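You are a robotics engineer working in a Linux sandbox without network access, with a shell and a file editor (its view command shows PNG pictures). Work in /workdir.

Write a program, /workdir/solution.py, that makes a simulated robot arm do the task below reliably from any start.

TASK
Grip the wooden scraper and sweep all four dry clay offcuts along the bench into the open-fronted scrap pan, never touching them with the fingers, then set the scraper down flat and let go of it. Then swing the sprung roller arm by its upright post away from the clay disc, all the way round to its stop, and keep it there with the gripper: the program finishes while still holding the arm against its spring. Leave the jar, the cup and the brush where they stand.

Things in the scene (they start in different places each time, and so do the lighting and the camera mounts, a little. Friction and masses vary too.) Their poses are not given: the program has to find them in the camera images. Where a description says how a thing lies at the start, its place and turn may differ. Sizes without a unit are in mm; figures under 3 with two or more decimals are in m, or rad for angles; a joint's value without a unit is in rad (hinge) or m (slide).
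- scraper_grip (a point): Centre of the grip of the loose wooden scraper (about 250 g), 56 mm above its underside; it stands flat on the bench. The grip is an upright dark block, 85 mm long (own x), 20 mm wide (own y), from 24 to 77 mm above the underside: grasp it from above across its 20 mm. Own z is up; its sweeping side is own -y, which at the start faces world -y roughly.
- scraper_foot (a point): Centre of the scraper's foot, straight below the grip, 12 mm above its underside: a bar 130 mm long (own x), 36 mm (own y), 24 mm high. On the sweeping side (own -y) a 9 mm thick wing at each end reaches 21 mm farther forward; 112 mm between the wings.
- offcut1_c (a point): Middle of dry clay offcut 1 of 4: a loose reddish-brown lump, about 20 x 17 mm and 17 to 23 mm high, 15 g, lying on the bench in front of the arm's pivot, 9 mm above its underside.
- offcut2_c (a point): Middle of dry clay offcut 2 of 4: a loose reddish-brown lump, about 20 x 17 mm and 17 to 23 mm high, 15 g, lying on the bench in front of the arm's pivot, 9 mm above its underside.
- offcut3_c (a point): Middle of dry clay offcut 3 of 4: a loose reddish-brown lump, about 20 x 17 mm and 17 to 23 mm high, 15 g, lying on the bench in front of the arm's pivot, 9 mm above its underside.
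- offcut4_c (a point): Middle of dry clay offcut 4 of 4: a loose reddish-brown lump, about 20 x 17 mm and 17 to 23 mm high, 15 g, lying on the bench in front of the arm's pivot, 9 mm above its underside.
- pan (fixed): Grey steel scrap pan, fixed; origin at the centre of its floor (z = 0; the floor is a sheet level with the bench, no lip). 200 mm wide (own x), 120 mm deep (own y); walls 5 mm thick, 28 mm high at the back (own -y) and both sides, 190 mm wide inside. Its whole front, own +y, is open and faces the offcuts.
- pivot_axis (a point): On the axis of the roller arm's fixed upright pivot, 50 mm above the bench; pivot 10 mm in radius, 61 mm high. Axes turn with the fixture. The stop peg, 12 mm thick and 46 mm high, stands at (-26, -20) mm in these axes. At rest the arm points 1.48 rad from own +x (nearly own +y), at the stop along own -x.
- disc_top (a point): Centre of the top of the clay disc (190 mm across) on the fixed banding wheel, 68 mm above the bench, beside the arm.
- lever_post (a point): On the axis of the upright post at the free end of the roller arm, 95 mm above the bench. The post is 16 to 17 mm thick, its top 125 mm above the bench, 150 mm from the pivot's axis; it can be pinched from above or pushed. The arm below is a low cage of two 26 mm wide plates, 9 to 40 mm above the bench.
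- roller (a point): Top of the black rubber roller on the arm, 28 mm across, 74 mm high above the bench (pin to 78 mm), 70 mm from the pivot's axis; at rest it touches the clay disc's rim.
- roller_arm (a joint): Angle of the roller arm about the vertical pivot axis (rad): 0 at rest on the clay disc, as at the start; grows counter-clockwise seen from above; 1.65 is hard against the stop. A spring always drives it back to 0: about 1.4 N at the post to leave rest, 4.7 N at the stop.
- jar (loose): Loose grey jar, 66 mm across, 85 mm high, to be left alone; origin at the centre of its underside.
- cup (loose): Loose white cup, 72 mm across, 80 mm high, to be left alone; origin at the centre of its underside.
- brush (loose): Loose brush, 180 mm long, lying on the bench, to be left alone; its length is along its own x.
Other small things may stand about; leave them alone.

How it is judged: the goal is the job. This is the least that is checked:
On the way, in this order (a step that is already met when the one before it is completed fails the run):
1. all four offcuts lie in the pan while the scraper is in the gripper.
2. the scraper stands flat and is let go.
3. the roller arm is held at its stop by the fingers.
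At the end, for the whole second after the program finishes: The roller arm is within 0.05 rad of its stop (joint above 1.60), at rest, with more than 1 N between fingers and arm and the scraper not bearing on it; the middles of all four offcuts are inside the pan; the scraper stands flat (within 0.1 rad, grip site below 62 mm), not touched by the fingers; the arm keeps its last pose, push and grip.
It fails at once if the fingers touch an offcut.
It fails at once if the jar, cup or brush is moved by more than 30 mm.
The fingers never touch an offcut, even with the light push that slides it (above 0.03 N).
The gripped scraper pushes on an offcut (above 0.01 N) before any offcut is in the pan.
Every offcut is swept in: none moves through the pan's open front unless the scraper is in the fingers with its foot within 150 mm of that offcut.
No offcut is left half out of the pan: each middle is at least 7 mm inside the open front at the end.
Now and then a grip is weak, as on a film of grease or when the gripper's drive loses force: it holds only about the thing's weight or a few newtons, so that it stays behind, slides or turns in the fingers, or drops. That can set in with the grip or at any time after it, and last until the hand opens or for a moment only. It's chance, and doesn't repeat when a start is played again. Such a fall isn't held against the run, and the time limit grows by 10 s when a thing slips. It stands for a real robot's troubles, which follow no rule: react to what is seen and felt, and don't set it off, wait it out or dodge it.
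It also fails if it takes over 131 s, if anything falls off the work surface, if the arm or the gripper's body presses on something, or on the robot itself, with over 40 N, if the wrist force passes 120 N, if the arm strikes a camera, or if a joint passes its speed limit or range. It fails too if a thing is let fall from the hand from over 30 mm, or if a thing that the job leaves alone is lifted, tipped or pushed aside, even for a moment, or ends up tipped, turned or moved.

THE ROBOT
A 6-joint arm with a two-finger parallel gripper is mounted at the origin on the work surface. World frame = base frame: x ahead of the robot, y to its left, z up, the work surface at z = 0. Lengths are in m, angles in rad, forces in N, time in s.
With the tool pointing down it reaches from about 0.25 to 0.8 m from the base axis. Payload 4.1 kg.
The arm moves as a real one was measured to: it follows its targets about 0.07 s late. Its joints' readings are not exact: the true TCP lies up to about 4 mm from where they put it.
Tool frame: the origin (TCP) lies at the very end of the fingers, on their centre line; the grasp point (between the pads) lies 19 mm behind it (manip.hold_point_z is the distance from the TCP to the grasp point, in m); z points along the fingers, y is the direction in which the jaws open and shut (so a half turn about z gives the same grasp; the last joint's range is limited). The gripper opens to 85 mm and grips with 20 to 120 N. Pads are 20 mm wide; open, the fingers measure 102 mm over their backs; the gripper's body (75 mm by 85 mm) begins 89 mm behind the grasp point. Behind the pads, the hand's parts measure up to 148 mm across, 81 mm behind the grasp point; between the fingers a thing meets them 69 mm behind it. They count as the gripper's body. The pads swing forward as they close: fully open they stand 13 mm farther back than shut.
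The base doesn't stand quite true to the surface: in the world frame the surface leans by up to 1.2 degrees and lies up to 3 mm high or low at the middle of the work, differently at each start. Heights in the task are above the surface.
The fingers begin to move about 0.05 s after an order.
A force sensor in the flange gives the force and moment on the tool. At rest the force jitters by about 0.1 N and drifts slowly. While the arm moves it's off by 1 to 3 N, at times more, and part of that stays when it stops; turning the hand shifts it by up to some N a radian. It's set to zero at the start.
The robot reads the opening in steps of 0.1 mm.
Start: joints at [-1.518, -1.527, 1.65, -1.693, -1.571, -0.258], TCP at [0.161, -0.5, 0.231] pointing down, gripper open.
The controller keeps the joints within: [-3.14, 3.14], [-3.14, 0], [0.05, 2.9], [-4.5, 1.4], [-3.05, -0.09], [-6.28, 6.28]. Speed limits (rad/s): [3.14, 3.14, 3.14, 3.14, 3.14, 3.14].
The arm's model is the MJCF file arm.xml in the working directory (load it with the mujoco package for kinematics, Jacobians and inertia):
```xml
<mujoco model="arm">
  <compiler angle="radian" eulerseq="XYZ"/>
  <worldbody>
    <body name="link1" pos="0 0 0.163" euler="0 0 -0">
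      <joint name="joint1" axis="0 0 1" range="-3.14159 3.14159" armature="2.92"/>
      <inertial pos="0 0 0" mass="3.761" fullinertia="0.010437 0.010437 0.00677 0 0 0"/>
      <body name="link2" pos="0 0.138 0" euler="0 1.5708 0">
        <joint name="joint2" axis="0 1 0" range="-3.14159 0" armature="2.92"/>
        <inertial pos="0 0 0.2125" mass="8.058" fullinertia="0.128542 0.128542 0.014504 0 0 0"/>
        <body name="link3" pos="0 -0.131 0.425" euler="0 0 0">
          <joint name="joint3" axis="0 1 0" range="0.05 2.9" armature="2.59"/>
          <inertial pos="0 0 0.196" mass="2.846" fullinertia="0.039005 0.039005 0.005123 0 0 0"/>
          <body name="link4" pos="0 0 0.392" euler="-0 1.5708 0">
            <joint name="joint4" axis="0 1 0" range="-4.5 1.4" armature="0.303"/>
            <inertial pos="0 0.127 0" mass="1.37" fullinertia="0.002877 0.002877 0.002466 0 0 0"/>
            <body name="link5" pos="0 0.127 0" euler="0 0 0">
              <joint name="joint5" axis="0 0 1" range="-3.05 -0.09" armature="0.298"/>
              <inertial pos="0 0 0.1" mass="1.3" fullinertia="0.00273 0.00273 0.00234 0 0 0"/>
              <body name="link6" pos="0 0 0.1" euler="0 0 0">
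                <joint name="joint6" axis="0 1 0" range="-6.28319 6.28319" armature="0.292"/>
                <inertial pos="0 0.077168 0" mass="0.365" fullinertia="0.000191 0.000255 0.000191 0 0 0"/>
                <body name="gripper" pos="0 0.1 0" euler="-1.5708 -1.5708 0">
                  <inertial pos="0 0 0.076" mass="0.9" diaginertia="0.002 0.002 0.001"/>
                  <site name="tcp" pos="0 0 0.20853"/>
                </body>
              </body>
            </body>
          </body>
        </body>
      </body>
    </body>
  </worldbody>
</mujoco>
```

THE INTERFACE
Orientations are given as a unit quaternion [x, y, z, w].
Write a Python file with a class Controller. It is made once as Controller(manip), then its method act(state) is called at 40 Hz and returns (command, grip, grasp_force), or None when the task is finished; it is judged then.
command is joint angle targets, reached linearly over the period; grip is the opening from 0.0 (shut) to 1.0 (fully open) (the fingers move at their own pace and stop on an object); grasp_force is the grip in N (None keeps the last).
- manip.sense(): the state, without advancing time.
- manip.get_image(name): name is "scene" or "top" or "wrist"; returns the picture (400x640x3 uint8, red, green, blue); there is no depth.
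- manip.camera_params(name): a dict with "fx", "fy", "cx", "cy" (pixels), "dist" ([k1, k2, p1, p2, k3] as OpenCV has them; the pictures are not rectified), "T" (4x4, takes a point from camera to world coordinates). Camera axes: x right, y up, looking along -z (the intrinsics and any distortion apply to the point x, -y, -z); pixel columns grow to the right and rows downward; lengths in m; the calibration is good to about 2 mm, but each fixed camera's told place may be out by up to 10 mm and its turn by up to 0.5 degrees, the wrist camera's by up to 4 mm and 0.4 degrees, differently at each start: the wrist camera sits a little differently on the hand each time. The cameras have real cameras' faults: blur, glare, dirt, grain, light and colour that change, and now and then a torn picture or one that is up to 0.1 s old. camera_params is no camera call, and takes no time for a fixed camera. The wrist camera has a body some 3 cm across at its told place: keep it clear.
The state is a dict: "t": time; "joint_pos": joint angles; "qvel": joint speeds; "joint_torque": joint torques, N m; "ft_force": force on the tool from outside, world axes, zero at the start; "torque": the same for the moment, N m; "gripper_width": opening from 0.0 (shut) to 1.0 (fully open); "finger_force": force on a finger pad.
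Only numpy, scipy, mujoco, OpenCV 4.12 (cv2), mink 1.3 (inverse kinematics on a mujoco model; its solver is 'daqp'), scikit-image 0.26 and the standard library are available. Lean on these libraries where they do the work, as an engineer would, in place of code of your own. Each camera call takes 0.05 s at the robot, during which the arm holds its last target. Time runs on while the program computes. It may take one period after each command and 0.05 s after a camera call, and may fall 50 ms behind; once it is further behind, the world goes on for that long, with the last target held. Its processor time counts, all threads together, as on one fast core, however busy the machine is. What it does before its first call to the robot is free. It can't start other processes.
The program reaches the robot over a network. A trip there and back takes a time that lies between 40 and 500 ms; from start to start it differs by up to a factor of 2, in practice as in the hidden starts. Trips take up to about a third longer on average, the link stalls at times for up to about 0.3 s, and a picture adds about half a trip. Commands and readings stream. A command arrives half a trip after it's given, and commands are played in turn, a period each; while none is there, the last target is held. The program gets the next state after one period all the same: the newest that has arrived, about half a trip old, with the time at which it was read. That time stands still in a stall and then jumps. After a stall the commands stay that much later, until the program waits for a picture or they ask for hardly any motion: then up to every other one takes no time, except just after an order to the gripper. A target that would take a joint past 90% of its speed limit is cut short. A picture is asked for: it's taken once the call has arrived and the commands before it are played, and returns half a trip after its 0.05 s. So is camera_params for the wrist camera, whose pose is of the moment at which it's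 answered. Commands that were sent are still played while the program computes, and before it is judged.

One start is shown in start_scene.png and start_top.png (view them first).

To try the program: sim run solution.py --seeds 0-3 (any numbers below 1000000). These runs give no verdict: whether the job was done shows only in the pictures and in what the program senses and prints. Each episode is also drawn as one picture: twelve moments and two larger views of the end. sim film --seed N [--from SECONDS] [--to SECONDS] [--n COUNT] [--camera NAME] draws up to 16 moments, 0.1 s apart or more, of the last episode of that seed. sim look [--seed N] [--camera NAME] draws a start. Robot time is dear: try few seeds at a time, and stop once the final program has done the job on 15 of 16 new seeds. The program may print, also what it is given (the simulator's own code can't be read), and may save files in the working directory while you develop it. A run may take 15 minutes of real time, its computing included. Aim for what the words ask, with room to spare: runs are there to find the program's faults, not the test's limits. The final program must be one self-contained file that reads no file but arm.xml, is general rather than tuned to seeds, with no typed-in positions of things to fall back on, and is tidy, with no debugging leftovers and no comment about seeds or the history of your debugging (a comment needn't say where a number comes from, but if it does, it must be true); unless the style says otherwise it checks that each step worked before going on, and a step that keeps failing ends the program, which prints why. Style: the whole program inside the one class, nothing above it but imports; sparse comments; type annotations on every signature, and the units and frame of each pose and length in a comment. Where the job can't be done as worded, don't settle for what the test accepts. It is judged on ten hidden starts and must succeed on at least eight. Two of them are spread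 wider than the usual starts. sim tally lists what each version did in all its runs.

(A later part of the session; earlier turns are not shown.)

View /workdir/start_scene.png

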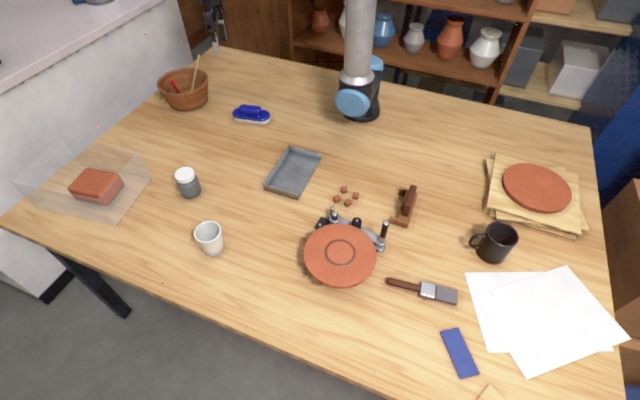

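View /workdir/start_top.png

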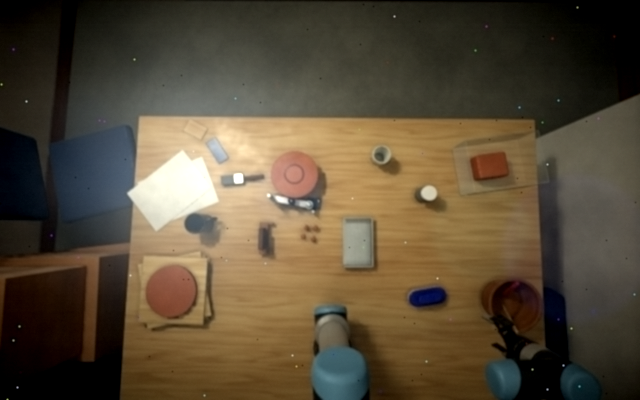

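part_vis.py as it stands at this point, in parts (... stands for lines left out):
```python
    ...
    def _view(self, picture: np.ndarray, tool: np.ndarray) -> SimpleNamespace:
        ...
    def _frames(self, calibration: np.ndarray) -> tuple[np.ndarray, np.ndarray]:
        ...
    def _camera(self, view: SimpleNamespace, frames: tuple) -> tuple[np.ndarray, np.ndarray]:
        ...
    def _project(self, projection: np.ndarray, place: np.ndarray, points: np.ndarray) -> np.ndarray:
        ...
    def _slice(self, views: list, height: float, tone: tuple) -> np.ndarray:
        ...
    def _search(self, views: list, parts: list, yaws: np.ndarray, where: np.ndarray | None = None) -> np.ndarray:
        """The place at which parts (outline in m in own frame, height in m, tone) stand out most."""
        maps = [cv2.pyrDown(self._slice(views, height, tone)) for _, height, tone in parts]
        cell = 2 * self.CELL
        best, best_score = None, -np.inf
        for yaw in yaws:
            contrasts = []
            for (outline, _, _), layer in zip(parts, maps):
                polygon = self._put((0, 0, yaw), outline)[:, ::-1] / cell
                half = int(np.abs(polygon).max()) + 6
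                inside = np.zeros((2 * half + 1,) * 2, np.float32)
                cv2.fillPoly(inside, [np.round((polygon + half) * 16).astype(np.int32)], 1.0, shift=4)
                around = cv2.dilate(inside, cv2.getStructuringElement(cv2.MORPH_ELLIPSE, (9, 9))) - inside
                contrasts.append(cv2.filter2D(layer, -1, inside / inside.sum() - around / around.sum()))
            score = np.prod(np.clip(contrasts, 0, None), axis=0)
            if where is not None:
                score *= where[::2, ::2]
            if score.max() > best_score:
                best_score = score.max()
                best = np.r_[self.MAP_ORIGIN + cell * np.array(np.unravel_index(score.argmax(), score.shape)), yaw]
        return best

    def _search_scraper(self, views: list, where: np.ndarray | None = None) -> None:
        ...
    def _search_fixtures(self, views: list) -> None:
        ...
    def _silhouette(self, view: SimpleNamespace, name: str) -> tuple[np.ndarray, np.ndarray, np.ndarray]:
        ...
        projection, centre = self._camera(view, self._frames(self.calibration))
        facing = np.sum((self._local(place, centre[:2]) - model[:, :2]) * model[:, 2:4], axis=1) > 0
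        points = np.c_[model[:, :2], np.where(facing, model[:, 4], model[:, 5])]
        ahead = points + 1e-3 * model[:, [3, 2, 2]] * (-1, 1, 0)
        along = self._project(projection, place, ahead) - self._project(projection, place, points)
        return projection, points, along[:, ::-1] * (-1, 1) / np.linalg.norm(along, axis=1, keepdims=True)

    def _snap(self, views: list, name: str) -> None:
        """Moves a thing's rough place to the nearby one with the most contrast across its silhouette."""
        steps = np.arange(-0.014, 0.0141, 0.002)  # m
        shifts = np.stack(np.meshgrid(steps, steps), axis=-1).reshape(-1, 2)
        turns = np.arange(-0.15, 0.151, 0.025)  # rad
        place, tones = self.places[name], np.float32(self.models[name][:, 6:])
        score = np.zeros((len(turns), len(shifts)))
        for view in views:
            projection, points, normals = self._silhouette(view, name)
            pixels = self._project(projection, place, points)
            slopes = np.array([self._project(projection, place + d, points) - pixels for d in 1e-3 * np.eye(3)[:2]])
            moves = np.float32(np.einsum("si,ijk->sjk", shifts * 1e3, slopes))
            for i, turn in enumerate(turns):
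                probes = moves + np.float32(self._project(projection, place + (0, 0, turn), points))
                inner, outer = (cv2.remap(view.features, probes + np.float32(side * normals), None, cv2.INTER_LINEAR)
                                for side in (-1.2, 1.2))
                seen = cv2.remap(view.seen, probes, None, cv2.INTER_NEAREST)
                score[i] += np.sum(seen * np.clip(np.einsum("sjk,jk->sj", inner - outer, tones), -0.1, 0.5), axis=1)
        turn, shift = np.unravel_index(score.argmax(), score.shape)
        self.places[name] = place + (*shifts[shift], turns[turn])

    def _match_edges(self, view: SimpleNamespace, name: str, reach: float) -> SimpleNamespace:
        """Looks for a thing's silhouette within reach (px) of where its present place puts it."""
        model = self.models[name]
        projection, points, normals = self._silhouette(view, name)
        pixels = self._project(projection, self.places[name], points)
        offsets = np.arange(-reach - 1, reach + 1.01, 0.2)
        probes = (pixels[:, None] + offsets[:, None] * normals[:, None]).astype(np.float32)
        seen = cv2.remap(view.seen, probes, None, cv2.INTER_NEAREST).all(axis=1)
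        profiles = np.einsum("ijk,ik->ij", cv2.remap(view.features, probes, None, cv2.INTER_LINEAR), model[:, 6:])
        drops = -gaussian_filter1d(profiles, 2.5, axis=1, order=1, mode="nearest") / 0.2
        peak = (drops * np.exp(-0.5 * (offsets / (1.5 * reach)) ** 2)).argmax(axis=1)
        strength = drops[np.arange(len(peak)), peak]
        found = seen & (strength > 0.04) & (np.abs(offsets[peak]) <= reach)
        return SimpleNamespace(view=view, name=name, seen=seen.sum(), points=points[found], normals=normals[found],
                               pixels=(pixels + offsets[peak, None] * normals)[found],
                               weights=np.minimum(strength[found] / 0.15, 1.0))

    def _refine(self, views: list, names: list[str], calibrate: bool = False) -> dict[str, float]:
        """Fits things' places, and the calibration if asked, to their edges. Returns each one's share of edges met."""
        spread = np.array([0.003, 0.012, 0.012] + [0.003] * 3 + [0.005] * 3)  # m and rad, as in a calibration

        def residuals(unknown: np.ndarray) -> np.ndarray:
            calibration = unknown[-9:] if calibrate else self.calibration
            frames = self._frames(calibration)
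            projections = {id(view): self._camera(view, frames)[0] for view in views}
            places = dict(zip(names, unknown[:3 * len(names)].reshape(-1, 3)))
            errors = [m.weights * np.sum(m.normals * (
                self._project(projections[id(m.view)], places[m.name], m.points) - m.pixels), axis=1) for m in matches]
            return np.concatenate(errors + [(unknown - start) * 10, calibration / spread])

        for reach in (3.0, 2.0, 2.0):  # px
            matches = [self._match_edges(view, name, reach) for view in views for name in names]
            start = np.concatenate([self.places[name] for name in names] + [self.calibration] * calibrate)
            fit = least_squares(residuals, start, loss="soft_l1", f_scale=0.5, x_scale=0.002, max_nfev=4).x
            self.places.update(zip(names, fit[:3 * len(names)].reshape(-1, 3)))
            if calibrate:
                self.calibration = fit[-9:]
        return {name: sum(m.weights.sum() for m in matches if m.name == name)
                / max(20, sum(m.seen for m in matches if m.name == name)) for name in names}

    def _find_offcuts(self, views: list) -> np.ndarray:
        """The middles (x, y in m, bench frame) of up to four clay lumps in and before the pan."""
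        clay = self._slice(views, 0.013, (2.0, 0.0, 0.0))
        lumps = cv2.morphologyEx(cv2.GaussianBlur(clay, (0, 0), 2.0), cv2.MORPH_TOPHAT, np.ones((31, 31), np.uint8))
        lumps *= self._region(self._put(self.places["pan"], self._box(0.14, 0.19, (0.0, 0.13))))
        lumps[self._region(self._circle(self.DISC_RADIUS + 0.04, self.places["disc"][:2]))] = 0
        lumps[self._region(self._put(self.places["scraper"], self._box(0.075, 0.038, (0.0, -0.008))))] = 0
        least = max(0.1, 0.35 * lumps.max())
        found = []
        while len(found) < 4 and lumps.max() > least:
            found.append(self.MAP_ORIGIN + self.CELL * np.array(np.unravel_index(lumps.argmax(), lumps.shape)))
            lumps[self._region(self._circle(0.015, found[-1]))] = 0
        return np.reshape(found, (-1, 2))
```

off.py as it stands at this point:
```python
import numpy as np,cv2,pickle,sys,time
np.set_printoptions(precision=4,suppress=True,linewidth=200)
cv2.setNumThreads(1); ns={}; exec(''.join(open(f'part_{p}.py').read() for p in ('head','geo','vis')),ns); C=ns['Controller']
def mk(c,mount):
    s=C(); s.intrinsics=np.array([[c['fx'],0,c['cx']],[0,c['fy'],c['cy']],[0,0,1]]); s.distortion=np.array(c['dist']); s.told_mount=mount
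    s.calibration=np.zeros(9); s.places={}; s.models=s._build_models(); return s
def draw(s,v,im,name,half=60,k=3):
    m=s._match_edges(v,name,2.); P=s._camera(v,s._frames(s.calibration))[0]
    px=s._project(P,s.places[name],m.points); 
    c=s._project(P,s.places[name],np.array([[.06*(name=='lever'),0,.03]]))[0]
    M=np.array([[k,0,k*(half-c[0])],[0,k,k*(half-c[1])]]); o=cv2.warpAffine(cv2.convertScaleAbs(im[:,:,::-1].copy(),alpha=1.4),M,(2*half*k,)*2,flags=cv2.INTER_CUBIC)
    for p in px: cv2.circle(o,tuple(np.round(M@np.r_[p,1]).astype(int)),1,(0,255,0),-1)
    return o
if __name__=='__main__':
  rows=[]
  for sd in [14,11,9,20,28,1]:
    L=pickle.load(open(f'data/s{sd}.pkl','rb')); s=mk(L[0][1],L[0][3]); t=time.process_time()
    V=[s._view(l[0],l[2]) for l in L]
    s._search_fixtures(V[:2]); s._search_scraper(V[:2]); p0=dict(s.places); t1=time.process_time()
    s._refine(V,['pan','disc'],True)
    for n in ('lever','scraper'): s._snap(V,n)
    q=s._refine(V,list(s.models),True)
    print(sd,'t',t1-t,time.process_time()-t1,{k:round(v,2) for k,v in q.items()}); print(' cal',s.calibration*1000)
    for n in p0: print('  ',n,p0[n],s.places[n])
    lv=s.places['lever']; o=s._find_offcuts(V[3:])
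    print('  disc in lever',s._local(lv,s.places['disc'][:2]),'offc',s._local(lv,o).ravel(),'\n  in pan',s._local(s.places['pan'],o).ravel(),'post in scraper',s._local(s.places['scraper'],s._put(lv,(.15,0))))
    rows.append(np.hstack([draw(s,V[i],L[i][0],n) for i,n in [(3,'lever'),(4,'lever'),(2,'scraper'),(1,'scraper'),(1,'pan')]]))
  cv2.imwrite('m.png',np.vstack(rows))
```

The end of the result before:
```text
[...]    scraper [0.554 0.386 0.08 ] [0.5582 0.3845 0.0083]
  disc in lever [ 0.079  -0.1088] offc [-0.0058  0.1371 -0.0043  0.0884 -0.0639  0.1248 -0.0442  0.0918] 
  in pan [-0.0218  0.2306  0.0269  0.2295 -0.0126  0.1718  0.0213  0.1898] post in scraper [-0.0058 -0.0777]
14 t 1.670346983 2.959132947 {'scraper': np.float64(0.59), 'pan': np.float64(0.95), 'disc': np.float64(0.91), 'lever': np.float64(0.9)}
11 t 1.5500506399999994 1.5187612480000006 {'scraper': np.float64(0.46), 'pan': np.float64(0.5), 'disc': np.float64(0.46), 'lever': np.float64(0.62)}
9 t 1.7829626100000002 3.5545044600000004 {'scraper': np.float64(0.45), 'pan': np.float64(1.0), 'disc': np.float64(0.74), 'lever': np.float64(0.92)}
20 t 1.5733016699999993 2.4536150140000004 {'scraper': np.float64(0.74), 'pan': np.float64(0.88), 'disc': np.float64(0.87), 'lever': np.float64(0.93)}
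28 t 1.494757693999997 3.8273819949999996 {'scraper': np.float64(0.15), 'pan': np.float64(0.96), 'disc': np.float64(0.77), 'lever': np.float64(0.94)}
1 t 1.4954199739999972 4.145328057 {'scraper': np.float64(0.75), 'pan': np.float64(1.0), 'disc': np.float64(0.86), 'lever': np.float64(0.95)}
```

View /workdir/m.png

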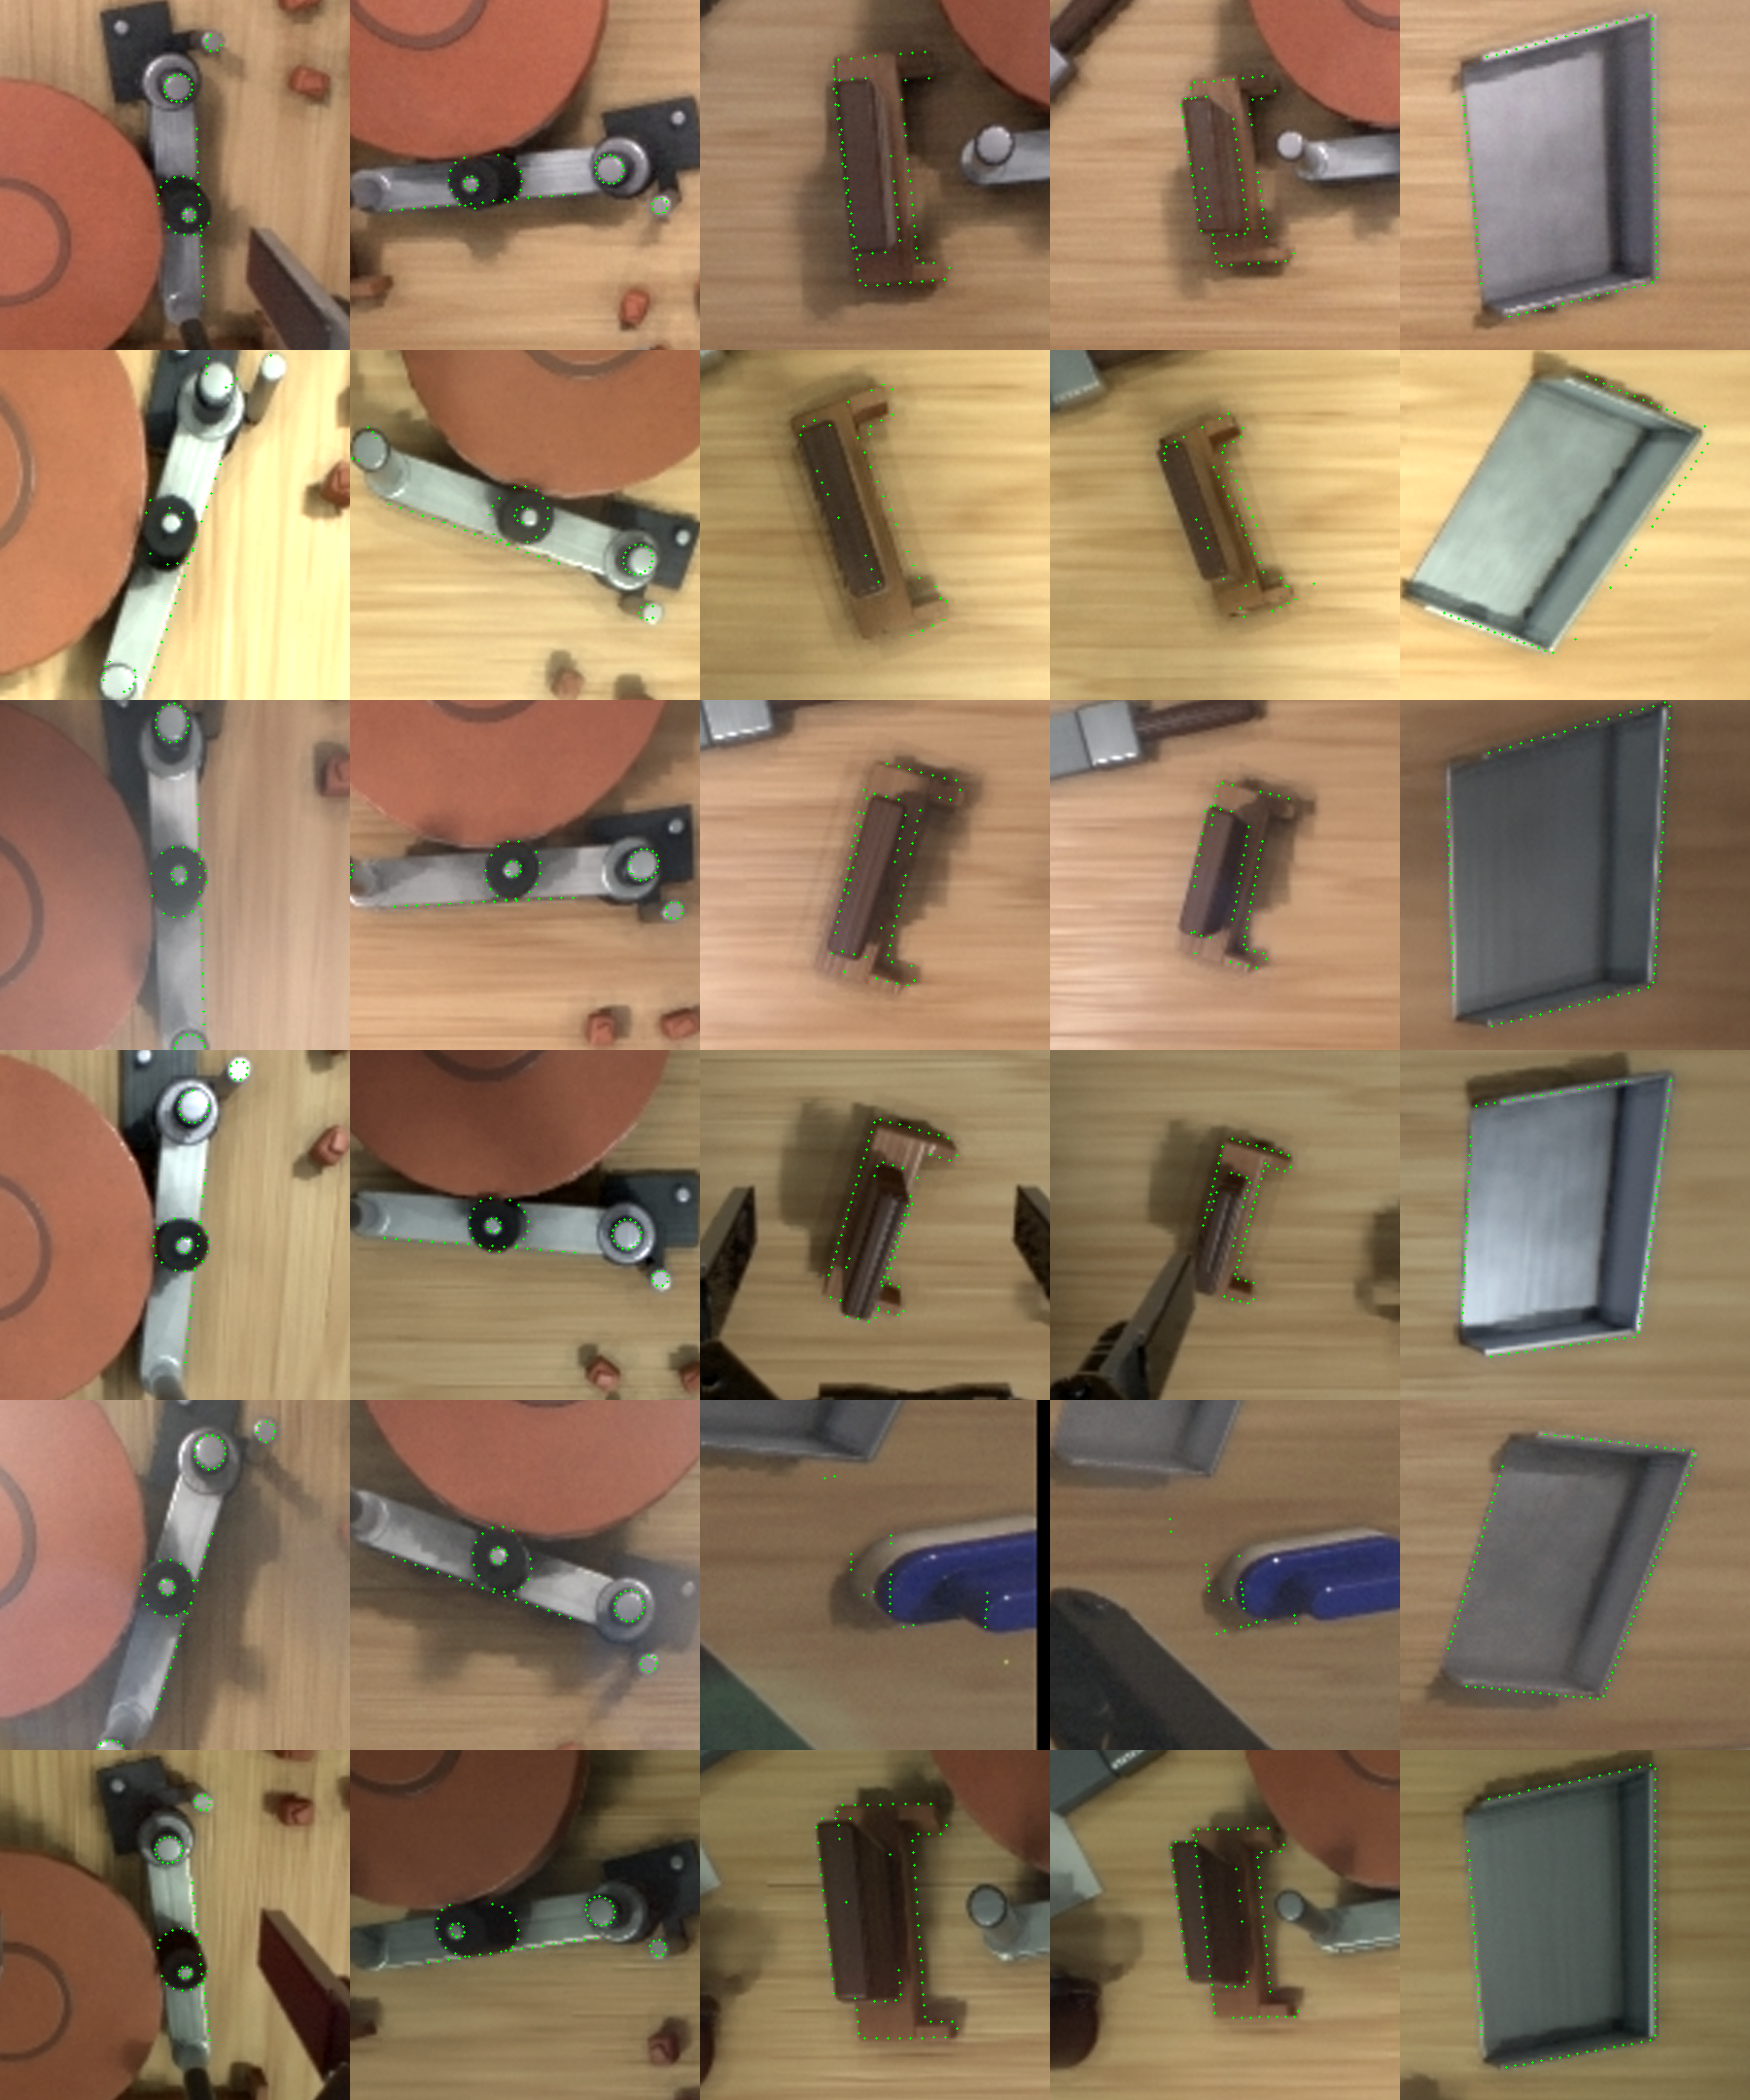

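```bash
cd /workdir; python - <<'E'
s=open('part_vis.py').read()
a=s.index("    def _snap("); b=s.index("    def _match_edges")
s=s[:a]+'''    def _snap(self, views: list, name: str, options: np.ndarray) -> None:
        """Gives a thing the one of several places that has the most contrast across its silhouette."""
        tones = np.float32(self.models[name][:, 6:])
        x, y, yaw = np.float32(options).T[:, :, None]
        score = np.zeros(len(options))
        for view in views:
            projection, points, normals = map(np.float32, self._silhouette(view, name))
            px, py, pz = points.T
            bench_x, bench_y = x + np.cos(yaw) * px - np.sin(yaw) * py, y + np.sin(yaw) * px + np.cos(yaw) * py
            u, v, w = (row[0] * bench_x + row[1] * bench_y + (row[2] * pz + row[3]) for row in projection)
            probes = np.dstack([u / w, v / w])
            inner, outer = (cv2.remap(view.features, probes + side * normals, None, cv2.INTER_LINEAR)
                            for side in (-1.2, 1.2))
            seen = cv2.remap(view.seen, probes, None, cv2.INTER_NEAREST)
            score += np.sum(seen * np.clip(np.einsum("sjk,jk->sj", inner - outer, tones), -0.1, 0.5), axis=1)
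        self.places[name] = options[score.argmax()]

    def _fit_scraper(self, views: list) -> float:
        """Sharpens the scraper's rough place. Returns the share of its edges met."""
        options = np.mgrid[-0.014:0.0141:0.002, -0.014:0.0141:0.002, -0.18:0.181:0.03].reshape(3, -1).T
        self._snap(views, "scraper", self.places["scraper"] + options)
        return self._refine(views, ["scraper"])["scraper"]

    def _fit_fixtures(self, views: list) -> float:
        """Sharpens the calibration and the fixed things' rough places. Returns the least share of edges met."""
        self._refine(views, ["pan", "disc"], calibrate=True)
        yaws = self.places["lever"][2] + np.arange(-0.3, 0.301, 0.01)
        options = np.array([(*self._put((*self.places["disc"][:2], yaw), -np.array(self.DISC)), yaw) for yaw in yaws])
        self._snap(views, "lever", options)
        return min(self._refine(views, ["pan", "disc", "lever"], calibrate=True).values())

'''+s[b:]
s=s.replace('''        for reach in (3.0, 2.0, 2.0):  # px''','''        for reach in (5.0, 3.0, 2.0, 1.5) if calibrate else (2.0, 2.0, 1.5):  # px''')
s=s.replace('''            fit = least_squares(residuals, start, loss="soft_l1", f_scale=0.5, x_scale=0.002, max_nfev=4).x
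''','''            trust = np.ones(len(residuals := residuals)) if False else None
''') if False else s
a=s.index("    def _refine("); b=s.index("    def _find_offcuts")
s=s[:a]+'''    def _refine(self, views: list, names: list[str], calibrate: bool = False) -> dict[str, float]:
        """Fits things' places, and the calibration if asked, to their edges. Returns each one's share of edges met."""
        spread = np.array([0.002, 0.008, 0.008] + [0.002] * 3 + [0.003] * 3)  # m and rad, as in a calibration

        def residuals(unknown: np.ndarray) -> np.ndarray:
            calibration = unknown[-9:] if calibrate else self.calibration
            frames = self._frames(calibration)
            projections = {id(view): self._camera(view, frames)[0] for view in views}
            places = dict(zip(names, unknown[:3 * len(names)].reshape(-1, 3)))
            errors = [m.weights * np.sum(m.normals * (
                self._project(projections[id(m.view)], places[m.name], m.points) - m.pixels), axis=1) for m in matches]
            return np.concatenate(errors + [(unknown - start) * 10, calibration / spread])

        for reach in (6.0, 3.0, 2.0, 1.5) if calibrate else (2.5, 2.0, 1.5):  # px
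            matches = [self._match_edges(view, name, reach) for view in views for name in names]
            start = np.concatenate([self.places[name] for name in names] + [self.calibration] * calibrate)
            fit = least_squares(residuals, start, method="lm", ftol=1e-2).x
            self.places.update(zip(names, fit[:3 * len(names)].reshape(-1, 3)))
            if calibrate:
                self.calibration = fit[-9:]
        return {name: sum(m.weights.sum() for m in matches if m.name == name)
                / max(20, sum(m.seen for m in matches if m.name == name)) for name in names}

'''+s[b:]
s=s.replace("weights=np.minimum(strength[found] / 0.15, 1.0))","weights=(np.minimum(strength / 0.15, 1.0) / np.hypot(1, 2 * offsets[peak] / reach))[found])")
s=s.replace("        best, best_score = None, -np.inf\n","        best, best_score = None, -np.inf\n")
open('part_vis.py','w').write(s)
s=open('off.py').read()
a=s.index("    s._search_fixtures"); b=s.index("    print(sd")
s=s[:a]+'''    s._search_fixtures(V[:2]); p0=dict(s.places); t1=time.process_time()
    q0=s._fit_fixtures(V[:2]); c0=s.calibration.copy()
    zone=s._region(s._put(s.places['pan'],s._box(.45,.35,(0,.55))))
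    s._search_scraper(V[:2],zone&~s._region(s._circle(.06,(0,0)))); p0['scraper']=s.places['scraper']
    q=dict(q0=q0,fix=s._fit_fixtures(V),scr=s._fit_scraper(V[1:3])); print(' cal0',c0*1000)
'''+s[b:]
open('off.py','w').write(s)
E
python off.py
```

View /workdir/m.png

```text
 cal0 [-2.5974 -1.5234 -7.1096 -0.0023 -0.6592  2.5125 -1.2096  5.7858 -2.6662]
14 t 1.450324643 2.180991409 {'q0': np.float64(0.79), 'fix': np.float64(0.76), 'scr': np.float64(0.49)}
 cal [ -2.665   -2.588  -14.5852   0.785    1.3059   3.0826   0.4048   4.672   -2.1522]
   lever [0.554  0.11   1.6308] [0.561  0.1114 1.6616]
   pan [ 0.486 -0.13   0.25 ] [ 0.4915 -0.1262  0.2376]
   disc [0.6575 0.1964 0.    ] [0.6613 0.2007 0.0139]
   scraper [0.538 0.33  0.08 ] [0.54   0.3263 0.0458]
  disc in lever [ 0.0798 -0.1081] offc [-0.05    0.128   0.003   0.1372 -0.0437  0.0873  0.0112  0.0943] 
  in pan [-0.0106  0.1839 -0.0119  0.2377  0.0307  0.1842  0.0317  0.2395] post in scraper [ 0.0044 -0.0658]
 cal0 [ -4.692  -17.2123   0.4809  -0.0825  -1.1551   4.5475  -0.2736   2.7446  -4.7069]
11 t 1.3879832480000003 2.1947372419999995 {'q0': np.float64(0.8), 'fix': np.float64(0.74), 'scr': np.float64(0.58)}
 cal [ -4.9029 -18.4072  -8.3989  -1.8541   3.2648   5.8895   1.5241   4.1207  -2.9945]
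   lever [ 0.566  -0.098   1.2708] [ 0.5727 -0.0884  1.2412]
   pan [ 0.394 -0.27  -0.35 ] [ 0.3972 -0.26   -0.3563]
   disc [ 0.6933 -0.0536  0.    ] [ 0.7017 -0.0469  0.0117]
   scraper [0.562 0.318 0.32 ] [0.568  0.3212 0.3126]
  disc in lever [ 0.081  -0.1086] offc [-0.0502  0.1231 -0.0505  0.0871  0.0023  0.1305 -0.0018  0.0868] 
  in pan [-0.0171  0.1687  0.019   0.1693 -0.0258  0.2209  0.0179  0.218 ] post in scraper [-0.0316 -0.271 ]
 cal0 [ -2.2847 -24.8332  -3.0718  -0.0616  -0.5717   2.212   -0.6101  -1.279   -7.1365]
9 t 1.1020558680000008 1.7757788089999984 {'q0': np.float64(0.68), 'fix': np.float64(0.59), 'scr': np.float64(0.41)}
 cal [ -2.0575 -25.7016  -1.2102  -3.6046   1.8393   2.5896  -5.0607  -1.589   -5.674 ]
   lever [ 0.61   -0.078   1.6708] [ 0.6064 -0.0684  1.6152]
   pan [ 0.526 -0.298  0.2  ] [ 0.5277 -0.2891  0.2631]
   disc [0.71   0.0124 0.    ] [ 0.7106  0.0167 -0.0242]
   scraper [ 0.506  0.29  -0.24 ] [ 0.5063  0.2975 -0.3063]
  disc in lever [ 0.0804 -0.1079] offc [-0.0536  0.1349 -0.0433  0.0964  0.0088  0.0981  0.0025  0.1364] 
  in pan [-0.0099  0.1695  0.0299  0.1712  0.0396  0.2224  0.0008  0.2246] post in scraper [ 0.1542 -0.1778]
 cal0 [ -1.8662 -19.1137  -3.728   -0.0388  -0.4695   1.8062  -0.6706   0.5437  -3.4614]
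20 t 1.0790349670000001 1.8999514810000004 {'q0': np.float64(0.76), 'fix': np.float64(0.72), 'scr': np.float64(0.69)}
 cal [ -1.7309 -20.3788 -17.4571  -0.7955  -0.5889   1.6359   7.5367  -1.138   -4.2183]
   lever [0.562  0.014  1.4708] [0.5689 0.0122 1.4933]
   pan [ 0.446 -0.23   0.15 ] [ 0.4519 -0.2237  0.1569]
   disc [0.6779 0.0828 0.    ] [ 0.6831  0.0836 -0.0378]
   scraper [ 0.354  0.274 -0.24 ] [ 0.3569  0.2704 -0.2881]
  disc in lever [ 0.08   -0.1083] offc [-0.0574  0.0908 -0.0082  0.1287  0.0066  0.0937 -0.052   0.1253] 
  in pan [0.0508 0.18   0.0254 0.2367 0.0628 0.2429 0.0185 0.1932] post in scraper [ 0.2453 -0.0407]
 cal0 [-1.5841  0.4817 -5.872  -0.0005 -0.4011  1.5325 -0.9506  1.9561 -7.2783]
28 t 1.2493359770000012 2.287986145999998 {'q0': np.float64(0.73), 'fix': np.float64(0.63), 'scr': np.float64(0.13)}
 cal [ -1.5371   4.1426 -10.9913   1.3879  -0.5543   1.4455  -3.6457   4.1279  -4.2443]
   lever [ 0.606  -0.022   1.3508] [ 0.6015 -0.0051  1.2476]
   pan [ 0.418 -0.198 -0.05 ] [ 0.4176 -0.1948 -0.1107]
   disc [0.7293 0.0324 0.    ] [0.7296 0.036  0.0166]
   scraper [0.598 0.086 1.2  ] [0.588  0.0776 1.2466]
  disc in lever [ 0.0796 -0.1084] offc [-0.0465  0.1295 -0.0565  0.0839 -0.0003  0.1365 -0.0022  0.0979] 
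  in pan [0.0255 0.1908 0.0679 0.1713 0.0283 0.2374 0.0657 0.2274] post in scraper [ 0.0759 -0.0391]
 cal0 [-2.1816  0.51    8.6146 -0.0002 -0.5199  2.1188  1.0722  6.8198 -6.0756]
1 t 1.3328736990000003 2.568333242999998 {'q0': np.float64(0.74), 'fix': np.float64(0.7), 'scr': np.float64(0.68)}
 cal [-1.6452 -0.6751  4.5444  4.4625  1.3168  2.0344  2.4345  6.3807 -5.0376]
   lever [0.566  0.162  1.6708] [0.5733 0.158  1.7044]
   pan [ 0.498 -0.086  0.2  ] [ 0.5027 -0.0883  0.1892]
   disc [0.666  0.2524 0.    ] [ 0.6704  0.2508 -0.0435]
   scraper [0.558 0.39  0.   ] [0.5586 0.3845 0.0156]
  disc in lever [ 0.0791 -0.1086] offc [-0.0058  0.1373 -0.0043  0.0886 -0.064   0.1249 -0.0442  0.092 ] 
  in pan [-0.0217  0.2305  0.027   0.2294 -0.0126  0.1718  0.0214  0.1897] post in scraper [-0.0065 -0.0777]
```

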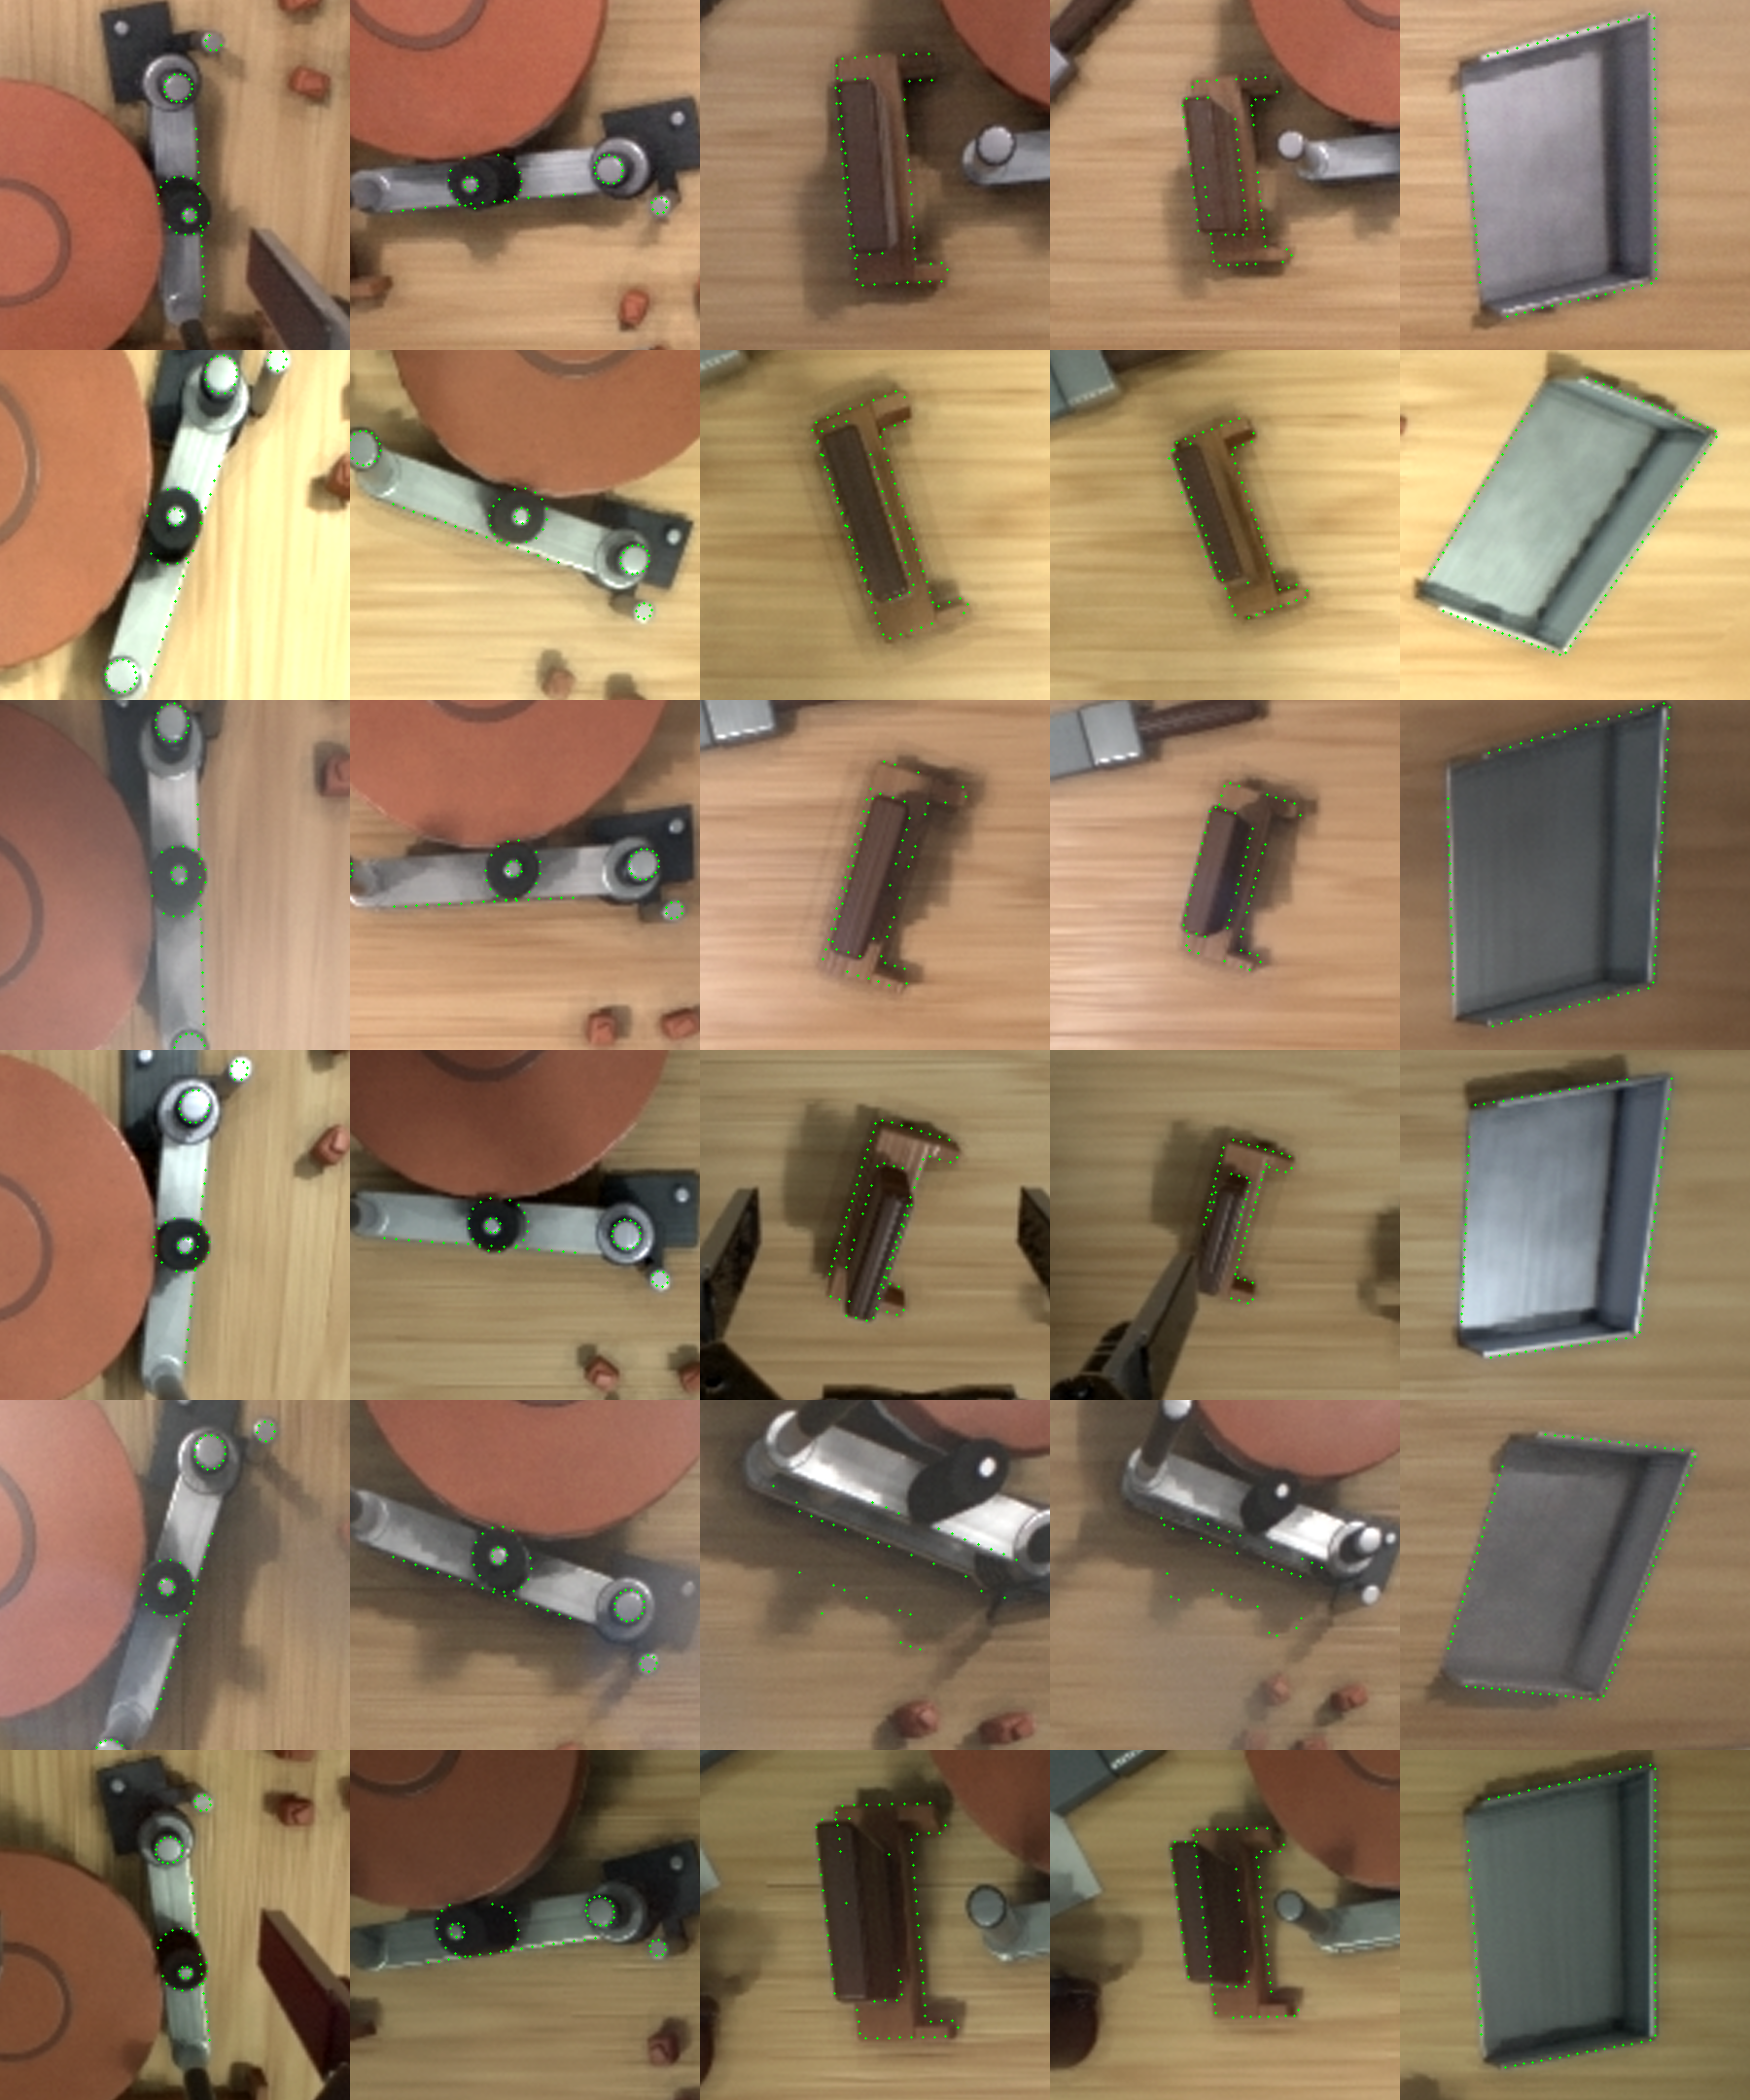

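```bash
cd /workdir; cat > off2.py <<'E'
from off import *
rows=[]
for sd in [14,11,9,20,28,1]:
    L=pickle.load(open(f'data/s{sd}.pkl','rb')); s=mk(L[0][1],L[0][3])
    V=[s._view(l[0],l[2]) for l in L]
    s._search_fixtures(V[:2]); s._fit_fixtures(V[:2])
    rows.append(np.hstack([s._slice(V[:2],h,t)[::-1,::-1][60:380,:420] for h,t in [(.02,(10,0,0)),(.066,(10,0,0)),(.066,(0,0,1.5)),(.01,(0,1,0))]]))
cv2.imwrite('m.png',np.clip(np.vstack(rows)*160+90,0,255))
E
python off2.py
```

View /workdir/m.png

```text
[ WARN:0@10.822] global loadsave.cpp:1063 imwrite_ Unsupported depth image for selected encoder is fallbacked to CV_8U.
```

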